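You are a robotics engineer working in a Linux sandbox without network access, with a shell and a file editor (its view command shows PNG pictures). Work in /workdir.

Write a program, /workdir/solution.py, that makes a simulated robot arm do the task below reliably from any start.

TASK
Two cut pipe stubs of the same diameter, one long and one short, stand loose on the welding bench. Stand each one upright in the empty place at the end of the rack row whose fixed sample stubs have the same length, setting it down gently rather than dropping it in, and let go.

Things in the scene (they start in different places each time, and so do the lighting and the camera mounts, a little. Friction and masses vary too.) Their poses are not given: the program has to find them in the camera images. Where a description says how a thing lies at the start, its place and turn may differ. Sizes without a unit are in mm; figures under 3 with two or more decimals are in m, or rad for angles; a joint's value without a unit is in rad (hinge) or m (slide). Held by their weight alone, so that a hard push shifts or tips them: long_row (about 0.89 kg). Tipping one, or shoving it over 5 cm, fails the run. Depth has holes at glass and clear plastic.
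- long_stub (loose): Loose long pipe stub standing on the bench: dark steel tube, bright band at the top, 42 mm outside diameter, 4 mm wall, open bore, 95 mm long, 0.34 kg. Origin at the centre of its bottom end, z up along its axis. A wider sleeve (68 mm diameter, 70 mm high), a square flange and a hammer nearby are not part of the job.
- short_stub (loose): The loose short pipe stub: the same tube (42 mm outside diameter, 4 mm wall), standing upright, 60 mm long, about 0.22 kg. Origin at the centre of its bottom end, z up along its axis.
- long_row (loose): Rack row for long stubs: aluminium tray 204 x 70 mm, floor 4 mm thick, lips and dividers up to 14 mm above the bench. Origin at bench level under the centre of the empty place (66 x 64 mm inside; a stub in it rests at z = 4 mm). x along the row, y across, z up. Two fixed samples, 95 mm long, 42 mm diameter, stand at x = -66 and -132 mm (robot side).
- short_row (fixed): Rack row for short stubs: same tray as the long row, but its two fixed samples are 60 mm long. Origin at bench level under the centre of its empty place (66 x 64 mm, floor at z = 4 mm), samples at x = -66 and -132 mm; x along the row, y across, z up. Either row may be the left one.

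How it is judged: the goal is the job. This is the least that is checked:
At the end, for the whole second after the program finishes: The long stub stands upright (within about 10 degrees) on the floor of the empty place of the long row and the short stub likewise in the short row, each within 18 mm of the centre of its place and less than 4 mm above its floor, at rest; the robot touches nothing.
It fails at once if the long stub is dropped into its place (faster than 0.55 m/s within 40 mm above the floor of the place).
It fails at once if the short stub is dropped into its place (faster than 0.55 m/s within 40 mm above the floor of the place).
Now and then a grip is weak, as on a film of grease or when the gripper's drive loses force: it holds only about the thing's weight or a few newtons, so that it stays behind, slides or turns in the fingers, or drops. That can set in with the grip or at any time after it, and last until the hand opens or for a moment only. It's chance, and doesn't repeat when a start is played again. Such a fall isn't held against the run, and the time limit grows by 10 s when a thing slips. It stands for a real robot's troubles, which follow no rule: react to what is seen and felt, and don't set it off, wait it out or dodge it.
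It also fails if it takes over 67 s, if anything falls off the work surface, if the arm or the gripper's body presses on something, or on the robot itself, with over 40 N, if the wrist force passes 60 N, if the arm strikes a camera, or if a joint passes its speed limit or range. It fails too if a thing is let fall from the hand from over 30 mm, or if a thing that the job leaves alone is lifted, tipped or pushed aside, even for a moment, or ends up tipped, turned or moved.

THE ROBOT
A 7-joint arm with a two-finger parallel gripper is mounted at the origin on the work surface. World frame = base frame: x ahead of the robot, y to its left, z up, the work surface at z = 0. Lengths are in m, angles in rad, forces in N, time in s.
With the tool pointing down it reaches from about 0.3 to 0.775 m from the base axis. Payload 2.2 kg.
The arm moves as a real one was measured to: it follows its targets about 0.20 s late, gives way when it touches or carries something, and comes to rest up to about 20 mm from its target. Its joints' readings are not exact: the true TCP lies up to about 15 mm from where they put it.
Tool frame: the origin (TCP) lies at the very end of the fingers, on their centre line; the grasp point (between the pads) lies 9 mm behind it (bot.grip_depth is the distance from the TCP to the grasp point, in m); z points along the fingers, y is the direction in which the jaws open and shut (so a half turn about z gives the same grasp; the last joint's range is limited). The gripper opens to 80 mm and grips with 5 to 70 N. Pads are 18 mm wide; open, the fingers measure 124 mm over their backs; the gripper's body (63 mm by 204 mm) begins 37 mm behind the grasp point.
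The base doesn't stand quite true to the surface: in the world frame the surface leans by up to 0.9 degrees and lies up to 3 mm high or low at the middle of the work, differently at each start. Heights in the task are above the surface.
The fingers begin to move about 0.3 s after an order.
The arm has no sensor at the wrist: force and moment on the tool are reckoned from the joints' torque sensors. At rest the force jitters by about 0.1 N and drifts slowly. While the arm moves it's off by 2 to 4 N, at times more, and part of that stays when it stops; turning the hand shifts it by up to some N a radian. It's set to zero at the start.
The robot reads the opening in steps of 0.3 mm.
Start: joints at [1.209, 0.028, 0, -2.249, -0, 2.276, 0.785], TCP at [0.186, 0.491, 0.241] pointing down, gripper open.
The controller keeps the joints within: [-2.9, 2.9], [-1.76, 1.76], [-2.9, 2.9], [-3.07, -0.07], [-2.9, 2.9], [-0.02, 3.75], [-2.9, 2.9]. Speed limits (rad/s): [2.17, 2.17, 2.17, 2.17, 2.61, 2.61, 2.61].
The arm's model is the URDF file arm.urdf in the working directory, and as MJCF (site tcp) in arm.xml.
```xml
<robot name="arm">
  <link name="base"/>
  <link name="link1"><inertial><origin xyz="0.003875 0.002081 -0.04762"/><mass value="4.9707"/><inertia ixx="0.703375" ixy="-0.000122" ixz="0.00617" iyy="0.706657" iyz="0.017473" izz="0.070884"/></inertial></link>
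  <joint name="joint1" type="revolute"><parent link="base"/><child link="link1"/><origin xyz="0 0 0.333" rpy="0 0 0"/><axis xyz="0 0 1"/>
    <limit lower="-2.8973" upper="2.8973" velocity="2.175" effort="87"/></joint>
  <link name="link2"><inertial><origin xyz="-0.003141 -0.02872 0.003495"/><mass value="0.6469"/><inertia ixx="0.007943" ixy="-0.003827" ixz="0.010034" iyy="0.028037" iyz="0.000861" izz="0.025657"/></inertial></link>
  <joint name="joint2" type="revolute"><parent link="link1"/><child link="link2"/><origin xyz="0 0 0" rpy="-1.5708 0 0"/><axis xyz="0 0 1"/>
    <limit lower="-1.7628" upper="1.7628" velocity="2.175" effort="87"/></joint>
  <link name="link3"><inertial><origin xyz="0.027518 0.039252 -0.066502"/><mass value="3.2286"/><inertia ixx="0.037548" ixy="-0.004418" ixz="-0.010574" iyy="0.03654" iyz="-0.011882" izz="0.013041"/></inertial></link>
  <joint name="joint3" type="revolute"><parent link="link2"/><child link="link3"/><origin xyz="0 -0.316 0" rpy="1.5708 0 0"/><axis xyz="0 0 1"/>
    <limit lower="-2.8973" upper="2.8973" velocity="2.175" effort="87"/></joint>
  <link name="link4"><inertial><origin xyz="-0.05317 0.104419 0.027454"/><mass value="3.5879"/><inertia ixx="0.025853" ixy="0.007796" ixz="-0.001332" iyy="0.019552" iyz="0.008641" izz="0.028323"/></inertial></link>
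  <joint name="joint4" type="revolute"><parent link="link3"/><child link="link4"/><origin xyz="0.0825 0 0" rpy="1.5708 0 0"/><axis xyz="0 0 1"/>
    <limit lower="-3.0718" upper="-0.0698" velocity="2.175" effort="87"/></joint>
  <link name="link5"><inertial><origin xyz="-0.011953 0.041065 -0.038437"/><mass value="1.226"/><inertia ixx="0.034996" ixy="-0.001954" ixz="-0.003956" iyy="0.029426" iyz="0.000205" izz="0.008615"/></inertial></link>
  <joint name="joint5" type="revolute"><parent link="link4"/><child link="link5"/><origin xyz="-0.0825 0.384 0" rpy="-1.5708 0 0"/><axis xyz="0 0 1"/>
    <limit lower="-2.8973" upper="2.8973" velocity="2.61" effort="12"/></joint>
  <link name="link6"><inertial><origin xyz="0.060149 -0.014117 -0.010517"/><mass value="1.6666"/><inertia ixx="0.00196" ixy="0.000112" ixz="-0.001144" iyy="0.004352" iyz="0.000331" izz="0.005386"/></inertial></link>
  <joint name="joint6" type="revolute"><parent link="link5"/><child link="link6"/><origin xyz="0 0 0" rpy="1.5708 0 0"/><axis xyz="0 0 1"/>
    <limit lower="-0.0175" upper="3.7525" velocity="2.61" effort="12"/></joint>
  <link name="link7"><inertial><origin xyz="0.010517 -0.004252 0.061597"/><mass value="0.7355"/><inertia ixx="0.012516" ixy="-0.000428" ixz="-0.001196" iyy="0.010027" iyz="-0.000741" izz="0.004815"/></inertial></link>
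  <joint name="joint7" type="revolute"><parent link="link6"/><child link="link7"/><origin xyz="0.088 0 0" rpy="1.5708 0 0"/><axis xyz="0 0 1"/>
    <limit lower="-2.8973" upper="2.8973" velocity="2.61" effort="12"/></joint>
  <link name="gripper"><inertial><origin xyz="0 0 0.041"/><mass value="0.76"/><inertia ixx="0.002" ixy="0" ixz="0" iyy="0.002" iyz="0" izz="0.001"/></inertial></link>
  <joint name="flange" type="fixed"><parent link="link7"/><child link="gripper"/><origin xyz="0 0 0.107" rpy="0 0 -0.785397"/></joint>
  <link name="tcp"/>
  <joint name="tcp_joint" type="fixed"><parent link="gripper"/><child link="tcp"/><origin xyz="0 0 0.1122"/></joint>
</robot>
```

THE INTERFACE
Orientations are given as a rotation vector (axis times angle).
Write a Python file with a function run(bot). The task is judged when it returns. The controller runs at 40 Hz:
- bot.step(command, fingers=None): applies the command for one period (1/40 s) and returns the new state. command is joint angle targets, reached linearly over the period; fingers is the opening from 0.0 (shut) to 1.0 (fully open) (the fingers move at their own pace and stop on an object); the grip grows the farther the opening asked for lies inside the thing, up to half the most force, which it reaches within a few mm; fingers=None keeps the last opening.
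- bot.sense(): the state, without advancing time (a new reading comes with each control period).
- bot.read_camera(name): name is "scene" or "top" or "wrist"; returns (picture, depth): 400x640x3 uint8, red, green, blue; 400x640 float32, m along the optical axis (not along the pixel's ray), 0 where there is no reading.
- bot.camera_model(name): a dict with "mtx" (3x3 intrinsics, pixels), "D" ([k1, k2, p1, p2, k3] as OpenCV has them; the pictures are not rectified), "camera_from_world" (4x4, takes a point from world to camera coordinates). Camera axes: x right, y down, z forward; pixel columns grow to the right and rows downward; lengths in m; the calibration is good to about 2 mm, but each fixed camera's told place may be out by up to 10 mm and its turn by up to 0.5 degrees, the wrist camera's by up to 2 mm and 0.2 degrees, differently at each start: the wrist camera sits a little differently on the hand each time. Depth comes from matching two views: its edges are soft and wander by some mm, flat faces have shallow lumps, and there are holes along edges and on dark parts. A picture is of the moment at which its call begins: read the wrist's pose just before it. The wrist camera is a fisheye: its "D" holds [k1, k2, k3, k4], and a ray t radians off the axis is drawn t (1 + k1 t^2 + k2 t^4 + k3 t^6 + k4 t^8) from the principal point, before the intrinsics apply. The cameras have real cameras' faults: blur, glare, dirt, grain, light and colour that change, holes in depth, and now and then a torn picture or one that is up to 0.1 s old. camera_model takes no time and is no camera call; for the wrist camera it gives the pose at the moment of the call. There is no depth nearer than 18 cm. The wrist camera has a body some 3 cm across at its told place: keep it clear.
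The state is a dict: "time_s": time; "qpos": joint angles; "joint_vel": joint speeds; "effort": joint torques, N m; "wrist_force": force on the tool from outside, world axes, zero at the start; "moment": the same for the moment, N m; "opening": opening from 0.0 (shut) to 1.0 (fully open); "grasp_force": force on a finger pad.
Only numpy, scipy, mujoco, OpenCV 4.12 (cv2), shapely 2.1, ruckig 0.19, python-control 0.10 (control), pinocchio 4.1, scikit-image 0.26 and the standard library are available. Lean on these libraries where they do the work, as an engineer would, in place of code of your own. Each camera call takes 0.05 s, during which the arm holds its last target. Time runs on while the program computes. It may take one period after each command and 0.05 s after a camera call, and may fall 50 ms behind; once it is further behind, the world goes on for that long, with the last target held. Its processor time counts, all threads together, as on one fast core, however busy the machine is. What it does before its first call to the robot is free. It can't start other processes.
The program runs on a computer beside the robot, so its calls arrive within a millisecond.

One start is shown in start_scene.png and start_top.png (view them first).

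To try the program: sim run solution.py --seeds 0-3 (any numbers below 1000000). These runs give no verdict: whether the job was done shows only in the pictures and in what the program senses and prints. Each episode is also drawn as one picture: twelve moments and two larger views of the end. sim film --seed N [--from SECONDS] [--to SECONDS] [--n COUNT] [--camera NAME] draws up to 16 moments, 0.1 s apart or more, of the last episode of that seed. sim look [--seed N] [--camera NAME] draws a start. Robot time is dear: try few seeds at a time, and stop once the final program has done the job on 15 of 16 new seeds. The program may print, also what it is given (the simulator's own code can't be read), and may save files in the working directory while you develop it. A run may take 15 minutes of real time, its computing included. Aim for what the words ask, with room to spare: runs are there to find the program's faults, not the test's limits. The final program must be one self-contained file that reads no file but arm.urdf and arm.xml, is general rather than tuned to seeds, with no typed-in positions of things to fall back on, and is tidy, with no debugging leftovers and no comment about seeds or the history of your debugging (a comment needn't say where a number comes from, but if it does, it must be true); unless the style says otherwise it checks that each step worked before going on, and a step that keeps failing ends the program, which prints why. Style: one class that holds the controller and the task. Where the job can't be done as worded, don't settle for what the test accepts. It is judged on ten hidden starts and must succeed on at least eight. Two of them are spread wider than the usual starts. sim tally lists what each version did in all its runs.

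View /workdir/start_scene.png

View /workdir/start_top.png

```bash
cd /workdir; ls -la; cat arm.xml; sim --help; sim run --help; sim look --help; sim film --help; nproc
```

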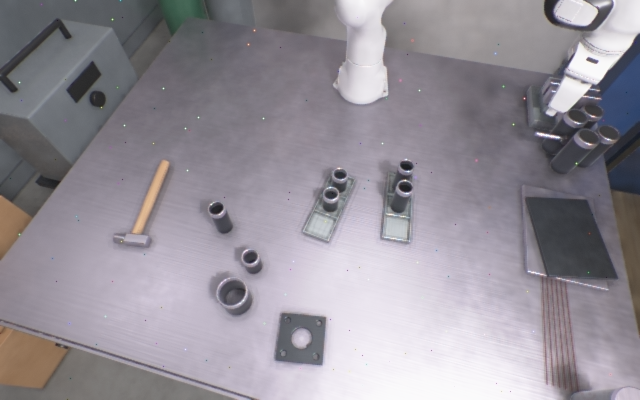

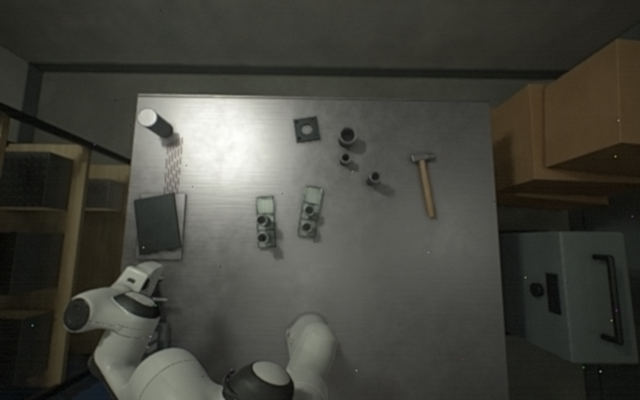

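```text
total 556
drwxr-xr-x  3 agent agent   4096 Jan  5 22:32 .
drwxr-xr-x 23 root  root    4096 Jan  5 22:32 ..
-rw-r--r--  1 agent agent   3571 Jan  1  1970 arm.urdf
-rw-r--r--  1 agent agent   2541 Jan  1  1970 arm.xml
drwxr-xr-x  2 agent agent   4096 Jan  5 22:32 pics
-rw-r--r--  1 agent agent 287720 Jan  1  1970 start_scene.png
-rw-r--r--  1 agent agent 257156 Jan  1  1970 start_top.png
<mujoco model="arm">
  <compiler angle="radian" eulerseq="XYZ"/>
  <worldbody>
    <body name="link1" pos="0 0 0.333" euler="0 0 0">
      <joint name="joint1" axis="0 0 1" range="-2.8973 2.8973" armature="0.159"/>
      <inertial pos="0.003875 0.002081 -0.04762" mass="4.9707" fullinertia="0.703375 0.706657 0.070884 -0.000122 0.00617 0.017473"/>
      <body name="link2" pos="0 0 0" euler="-1.5708 0 0">
        <joint name="joint2" axis="0 0 1" range="-1.7628 1.7628" armature="0.119"/>
        <inertial pos="-0.003141 -0.02872 0.003495" mass="0.6469" fullinertia="0.007943 0.028037 0.025657 -0.003827 0.010034 0.000861"/>
        <body name="link3" pos="0 -0.316 0" euler="1.5708 0 0">
          <joint name="joint3" axis="0 0 1" range="-2.8973 2.8973" armature="0.101"/>
          <inertial pos="0.027518 0.039252 -0.066502" mass="3.2286" fullinertia="0.037548 0.03654 0.013041 -0.004418 -0.010574 -0.011882"/>
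          <body name="link4" pos="0.0825 0 0" euler="1.5708 0 0">
            <joint name="joint4" axis="0 0 1" range="-3.0718 -0.0698" armature="0.0946"/>
            <inertial pos="-0.05317 0.104419 0.027454" mass="3.5879" fullinertia="0.025853 0.019552 0.028323 0.007796 -0.001332 0.008641"/>
            <body name="link5" pos="-0.0825 0.384 0" euler="-1.5708 0 0">
              <joint name="joint5" axis="0 0 1" range="-2.8973 2.8973" armature="0.0529"/>
              <inertial pos="-0.011953 0.041065 -0.038437" mass="1.226" fullinertia="0.034996 0.029426 0.008615 -0.001954 -0.003956 0.000205"/>
              <body name="link6" pos="0 0 0" euler="1.5708 0 0">
                <joint name="joint6" axis="0 0 1" range="-0.0175 3.7525" armature="0.0323"/>
                <inertial pos="0.060149 -0.014117 -0.010517" mass="1.6666" fullinertia="0.00196 0.004352 0.005386 0.000112 -0.001144 0.000331"/>
                <body name="link7" pos="0.088 0 0" euler="1.5708 0 0">
                  <joint name="joint7" axis="0 0 1" range="-2.8973 2.8973" armature="0.027"/>
                  <inertial pos="0.010517 -0.004252 0.061597" mass="0.7355" fullinertia="0.012516 0.010027 0.004815 -0.000428 -0.001196 -0.000741"/>
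                  <body name="gripper" pos="0 0 0.107" euler="0 0 -0.785397">
                    <inertial pos="0 0 0.041" mass="0.76" diaginertia="0.002 0.002 0.001"/>
                    <site name="tcp" pos="0 0 0.1122"/>
                  </body>
                </body>
              </body>
            </body>
          </body>
        </body>
      </body>
    </body>
  </worldbody>
</mujoco>usage: sim [-h] {run,look,film,tally} ...

positional arguments:
  {run,look,film,tally}

options:
  -h, --help            show this help message and exit
usage: sim run [-h] [--seeds SEEDS] [--film] program

positional arguments:
  program

options:
  -h, --help     show this help message and exit
  --seeds SEEDS
  --film
usage: sim look [-h] [--seed SEED] [--camera CAMERA]

options:
  -h, --help       show this help message and exit
  --seed SEED
  --camera CAMERA
usage: sim film [-h] [--seed SEED] [--from START] [--to STOP] [--n N]
                [--camera CAMERA]

options:
  -h, --help       show this help message and exit
  --seed SEED
  --from START
  --to STOP
  --n N
  --camera CAMERA
4
```

```bash
cd /workdir; for s in 1 2 3 4 5 6; do sim look --seed $s --camera scene; done; sim look --seed 1 --camera wrist; ls pics; sim tally
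```

```text
picture: /workdir/pics/look_1.png
picture: /workdir/pics/look_2.png
picture: /workdir/pics/look_3.png
picture: /workdir/pics/look_4.png
picture: /workdir/pics/look_5.png
picture: /workdir/pics/look_6.png
picture: /workdir/pics/look_7.png
look_1.png
look_2.png
look_3.png
look_4.png
look_5.png
look_6.png
look_7.png
no runs yet
```

```bash
cd /workdir; python -c "
import cv2,numpy as np
im=[cv2.imread(f'pics/look_{i}.png') for i in range(1,8)]
print([i.shape for i in im])
im.append(im[0]*0)
cv2.imwrite('pics/m.png',np.vstack([np.hstack(im[i:i+2]) for i in range(0,8,2)]))"
```

View /workdir/pics/m.png

```text
[(400, 640, 3), (400, 640, 3), (400, 640, 3), (400, 640, 3), (400, 640, 3), (400, 640, 3), (400, 640, 3)]
```

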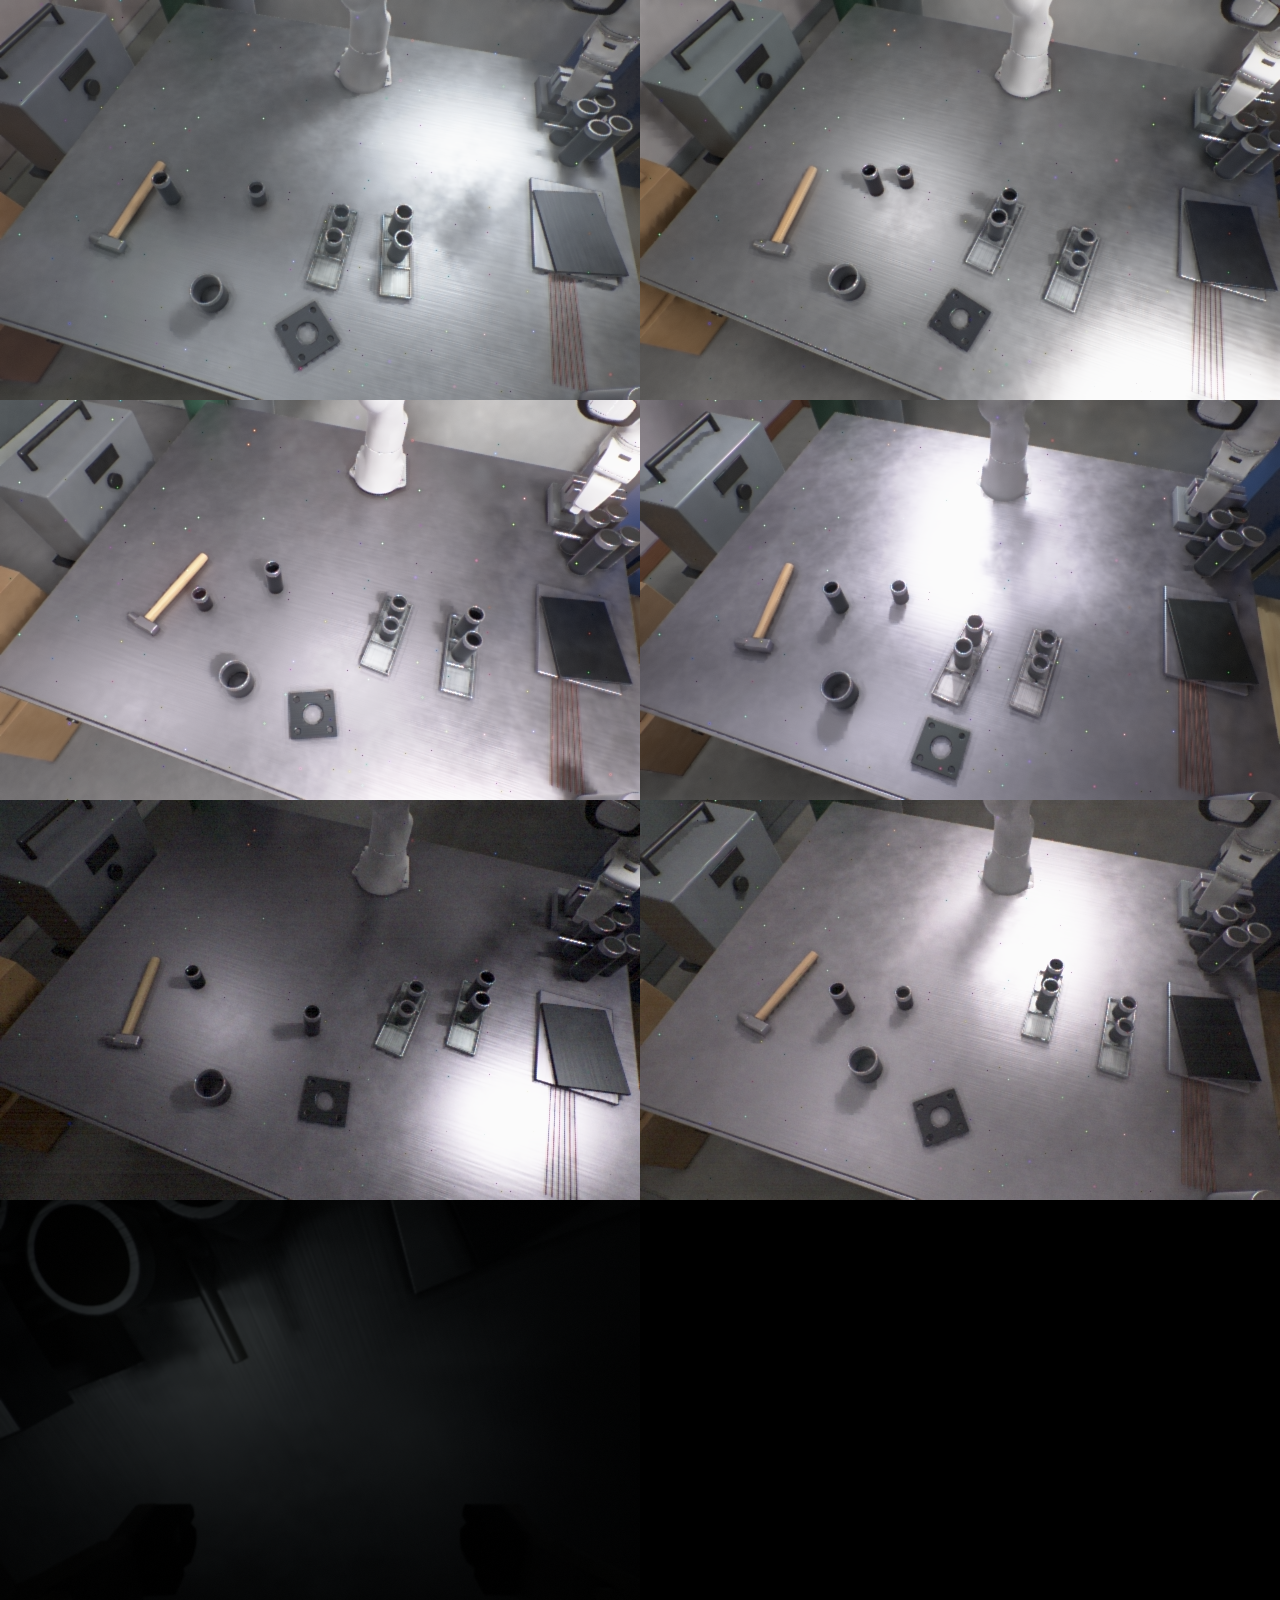

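```bash
mkdir -p /workdir/dev; cd /workdir; cat > dev/probe.py <<'E'
import numpy as np, mujoco, pickle, time
from scipy.spatial.transform import Rotation as Ro
m=mujoco.MjModel.from_xml_path('arm.xml'); d=mujoco.MjData(m)
def fk(q):
    d.qpos[:]=q; mujoco.mj_kinematics(m,d); mujoco.mj_comPos(m,d)
    return d.site_xpos[0].copy(), d.site_xmat[0].reshape(3,3).copy()
def ik(p,R,q):
    q=np.array(q)
    for i in range(50):
        P,Q=fk(q); J=np.zeros((6,7)); mujoco.mj_jacSite(m,d,J[:3],J[3:],0)
        e=np.r_[p-P,Ro.from_matrix(R@Q.T).as_rotvec()]
        J[:,2]=0
        q+=np.clip(np.linalg.lstsq(J,e,rcond=None)[0],-.2,.2)
        if abs(e).max()<1e-6:break
    return q
def down(y): return Ro.from_euler('z',y).as_matrix()@np.diag([1,-1,-1.])
def run(bot):
    log=[];shots=[]
    s=bot.sense(); q=np.array(s['qpos']); print(s, fk(q), bot.grip_depth)
    def shot(n):
        s=bot.sense(); c=bot.camera_model(n); im,de=bot.read_camera(n); shots.append((n,s,c,im,de))
    for n in ['scene','top','wrist']:
        print(n,bot.camera_model(n)); shot(n); shot(n); shot(n)
    P,Q=fk(q);T=np.eye(4);T[:3,:3]=Q;T[:3,3]=P
    print(np.linalg.inv(np.array(bot.camera_model('wrist')['camera_from_world'])@T).round(4))
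    def go(p,y,T):
        nonlocal q
        q1=ik(np.array(p),down(y),q); n=int(T*40)
        for i in range(n+50):
            u=min(1,(i+1)/n); c=q+(q1-q)*(10*u**3-15*u**4+6*u**5)
            log.append((c,bot.step(c)))
        q=q1; shot('wrist');shot('wrist'); shot('scene');shot('top')
        s=bot.sense();P,Q=fk(s['qpos']);T=np.eye(4);T[:3,:3]=Q;T[:3,3]=P
        print(p,P.round(4),(s['qpos']-q).round(4),np.round(s['wrist_force'],1), np.linalg.inv(np.array(bot.camera_model('wrist')['camera_from_world'])@T)[:3,3].round(4))
    go([.4,.1,.3],0,2)
    go([.45,.1,.2],0,1.2)
    go([.5,.0,.16],0,1.2)
    go([.4,-.25,.3],0,1.5)
    go([.42,-.25,.2],0,1.2)
    go([.42,-.25,.2],-1,1.5)
    go([.42,-.25,.2],1,2)
    go([.42,-.35,.15],0,1.5)
    pickle.dump((log,shots),open(f'dev/probe_{int(time.time()*1000)%10**8}.pkl','wb'))
E
sim run dev/probe.py --seeds 1; sim run dev/probe.py --seeds 5 | tail -12; ls -tr dev
```

```text
seed 1: stopped at 24.15 s: the program stopped with an error, or used up its computing time (24.15 s)
  peaks (forces smoothed over 0.04 s; joint_speed as a share of its limit): {'wrist_N': 1.35, 'joint_speed': 0.7}
  printed:
    Traceback (most recent call last):
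      File "/workdir/dev/probe.py", line 43, in run
        pickle.dump((log,shots),open(f'dev/probe_{int(time.time()*1000)%10**8}.pkl','wb'))
        ~~~~~~~~~~~^^^^^^^^^^^^^^^^^^^^^^^^^^^^^^^^^^^^^^^^^^^^^^^^^^^^^^^^^^^^^^^^^^^^^^^
    OSError: [Errno 27] File too large
    {'time_s': 0.0, 'qpos': array([ 1.20890117e+00,  3.14031151e-02,  1.01381696e-04, -2.25290854e+00,
            1.62375767e-06,  2.27605242e+00,  7.85397335e-01]), 'joint_vel': array([-2.54338278e-03,  4.14103105e-05,  3.30583206e-03,  3.14660885e-03,
            2.00084786e-03,  1.75524746e-03,  1.21364142e-03]), 'effort': array([ -0.35958062, -30.27169759,  -0.29180469,  21.8085653 ,
             0.48597307,   2.58524741,   0.05826745]), 'wrist_force': array([0., 0., 0.]), 'moment': array([ 0.0028681 , -0.00656209,  0.00194146]), 'grasp_force': 0.0, 'opening': 0.9981614906832299} (array([0.18507563, 0.48904388, 0.23738365]), array([[ 3.53941885e-01,  9.35262814e-01, -2.93434513e-03],
           [ 9.35230949e-01, -3.53954049e-01, -7.72030593e-03],
           [-8.25913838e-03, -1.17507431e-05, -9.99965893e-01]])) 0.0088
    scene {'mtx': array([[361.75833333,   0.        , 316.23333333],
           [  0.        , 361.30833333, 201.15      ],
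           [  0.        ,   0.        ,   1.        ]]), 'D': array([-0.05518,  0.06231, -0.00017,  0.00153, -0.02112]), 'camera_from_world': array([[-0.25812928,  0.96606141,  0.00972744,  0.14878154],
           [ 0.82711434,  0.22618367, -0.51451222, -0.40113018],
           [-0.49925059, -0.12476497, -0.85742787,  1.16309039],
           [ 0.        ,  0.        ,  0.        ,  1.        ]])}
    top {'mtx': array([[291.41111111,   0.        , 320.62222222],
           [  0.        , 291.23333333, 203.58888889],
           [  0.        ,   0.        ,   1.        ]]), 'D': array([0., 0., 0., 0., 0.]), 'camera_from_world': array([[-0.01988255, -0.9997875 , -0.00544385, -0.01503095],
           [-0.9892332 ,  0.0204617 , -0.14491029,  0.50703561],
           [ 0.14499089,  0.00250405, -0.98942982,  1.12441841],
           [ 0.        ,  0.        ,  0.        ,  1.        ]])}
    wrist {'mtx': array([[352.83333333,   0.        , 319.5       ],
           [  0.        , 353.72222222, 199.5       ],
           [  0.        ,   0.        ,   1.        ]]), 'D': array([ 0.36997,  1.08953, -2.08584,  0.91086]), 'camera_from_world': array([[ 9.34810926e-01, -3.55145788e-01,  3.06331113e-05,
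             6.28176691e-03],
           [-3.35200183e-01, -8.82281813e-01,  3.30483948e-01,
             4.50699037e-01],
           [-1.17342955e-01, -3.08950274e-01, -9.43811612e-01,
             5.05413270e-01],
           [ 0.00000000e+00,  0.00000000e+00,  0.00000000e+00,
             1.00000000e+00]])}
    [[-1.300e-03 -9.465e-01 -3.227e-01  6.880e-02]
     [ 1.000e+00 -1.200e-03 -4.000e-04 -5.500e-03]
     [-0.000e+00 -3.227e-01  9.465e-01 -9.130e-02]
     [ 0.000e+00  0.000e+00  0.000e+00  1.000e+00]]
    [0.4, 0.1, 0.3] [0.4041 0.1005 0.2921] [ 0.0112  0.0278 -0.0139  0.0051 -0.      0.0151 -0.0141] [-2.8  2.  -0.7] [ 0.0688 -0.0055 -0.0912]
    [0.45, 0.1, 0.2] [0.4422 0.0994 0.1949] [ 0.016  -0.0028 -0.0139 -0.0145 -0.     -0.0066  0.0121] [-3.   0.8  1.3] [ 0.0688 -0.0055 -0.0913]
    [0.5, 0.0, 0.16] [0.4918 0.0005 0.1561] [ 0.0128 -0.0051 -0.0114 -0.015   0.     -0.0084  0.0164] [-2.2  0.3  1.2] [ 0.0688 -0.0055 -0.0912]
    [0.4, -0.25, 0.3] [ 0.4026 -0.2502  0.2919] [ 0.0116  0.0173 -0.0094 -0.0036 -0.      0.0196  0.0176] [-1.3  0.4 -0.7] [ 0.0688 -0.0055 -0.0912]
    [0.42, -0.25, 0.2] [ 0.4157 -0.2503  0.1954] [-0.0043  0.0086 -0.0007  0.0023  0.     -0.0158 -0.0041] [-2.3  0.9  1.3] [ 0.0688 -0.0055 -0.0913]
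    [0.42, -0.25, 0.2] [ 0.4157 -0.2503  0.1954] [-0.0043  0.0086 -0.0007  0.0023  0.     -0.0158 -0.0159] [-4.8  2.2  1.3] [ 0.0688 -0.0055 -0.0913]
    [0.42, -0.25, 0.2] [ 0.4165 -0.2492  0.1955] [-0.0026  0.0086  0.0003  0.0023 -0.     -0.0152  0.0151] [-0.9 -1.  -0.1] [ 0.0688 -0.0055 -0.0913]
    [0.42, -0.35, 0.15] [ 0.4145 -0.3435  0.1463] [ 0.0037 -0.0065 -0.0009 -0.0169  0.0001 -0.0072 -0.0112] [-2.5  1.9  0.9] [ 0.0688 -0.0055 -0.0912]
seed 1 drawn, picture: /workdir/pics/film_1_1.png
1 run
     [-0.000e+00 -3.227e-01  9.465e-01 -9.130e-02]
     [ 0.000e+00  0.000e+00  0.000e+00  1.000e+00]]
    [0.4, 0.1, 0.3] [0.4041 0.1005 0.2921] [ 0.0112  0.0278 -0.0139  0.0051 -0.      0.0151 -0.0141] [ 2.3 -0.8  0.7] [ 0.0688 -0.0055 -0.0912]
    [0.45, 0.1, 0.2] [0.4422 0.0994 0.1949] [ 0.016  -0.0029 -0.0139 -0.0145  0.     -0.0067  0.0121] [ 2.3 -0.9  0.6] [ 0.0688 -0.0055 -0.0912]
    [0.5, 0.0, 0.16] [0.4918 0.0005 0.1561] [ 0.0128 -0.0051 -0.0114 -0.015   0.     -0.0084  0.0164] [ 1.2 -0.9 -0.2] [ 0.0688 -0.0055 -0.0912]
    [0.4, -0.25, 0.3] [ 0.4026 -0.2503  0.2919] [ 0.0116  0.0173 -0.0094 -0.0036 -0.      0.0196  0.0176] [ 2.6 -1.1  0.5] [ 0.0688 -0.0055 -0.0912]
    [0.42, -0.25, 0.2] [ 0.4157 -0.2503  0.1954] [-0.0043  0.0086 -0.0008  0.0023  0.     -0.0158 -0.0041] [ 2.2 -1.9 -0.2] [ 0.0688 -0.0055 -0.0913]
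    [0.42, -0.25, 0.2] [ 0.4157 -0.2503  0.1954] [-0.0043  0.0086 -0.0008  0.0023  0.     -0.0158 -0.0159] [ 2.7 -2.7  0.4] [ 0.0688 -0.0055 -0.0913]
    [0.42, -0.25, 0.2] [ 0.4165 -0.2492  0.1955] [-0.0026  0.0086  0.0003  0.0023  0.     -0.0152  0.0151] [ 1.7 -1.2  1.6] [ 0.0688 -0.0055 -0.0913]
    [0.42, -0.35, 0.15] [ 0.4145 -0.3435  0.1463] [ 0.0037 -0.0065 -0.0009 -0.0169  0.0001 -0.0072 -0.0112] [ 1.5 -0.3  0.1] [ 0.0688 -0.0055 -0.0912]
seed 5 drawn, picture: /workdir/pics/film_2_5.png
1 run
probe.py
probe_88545497.pkl
probe_88572430.pkl
```

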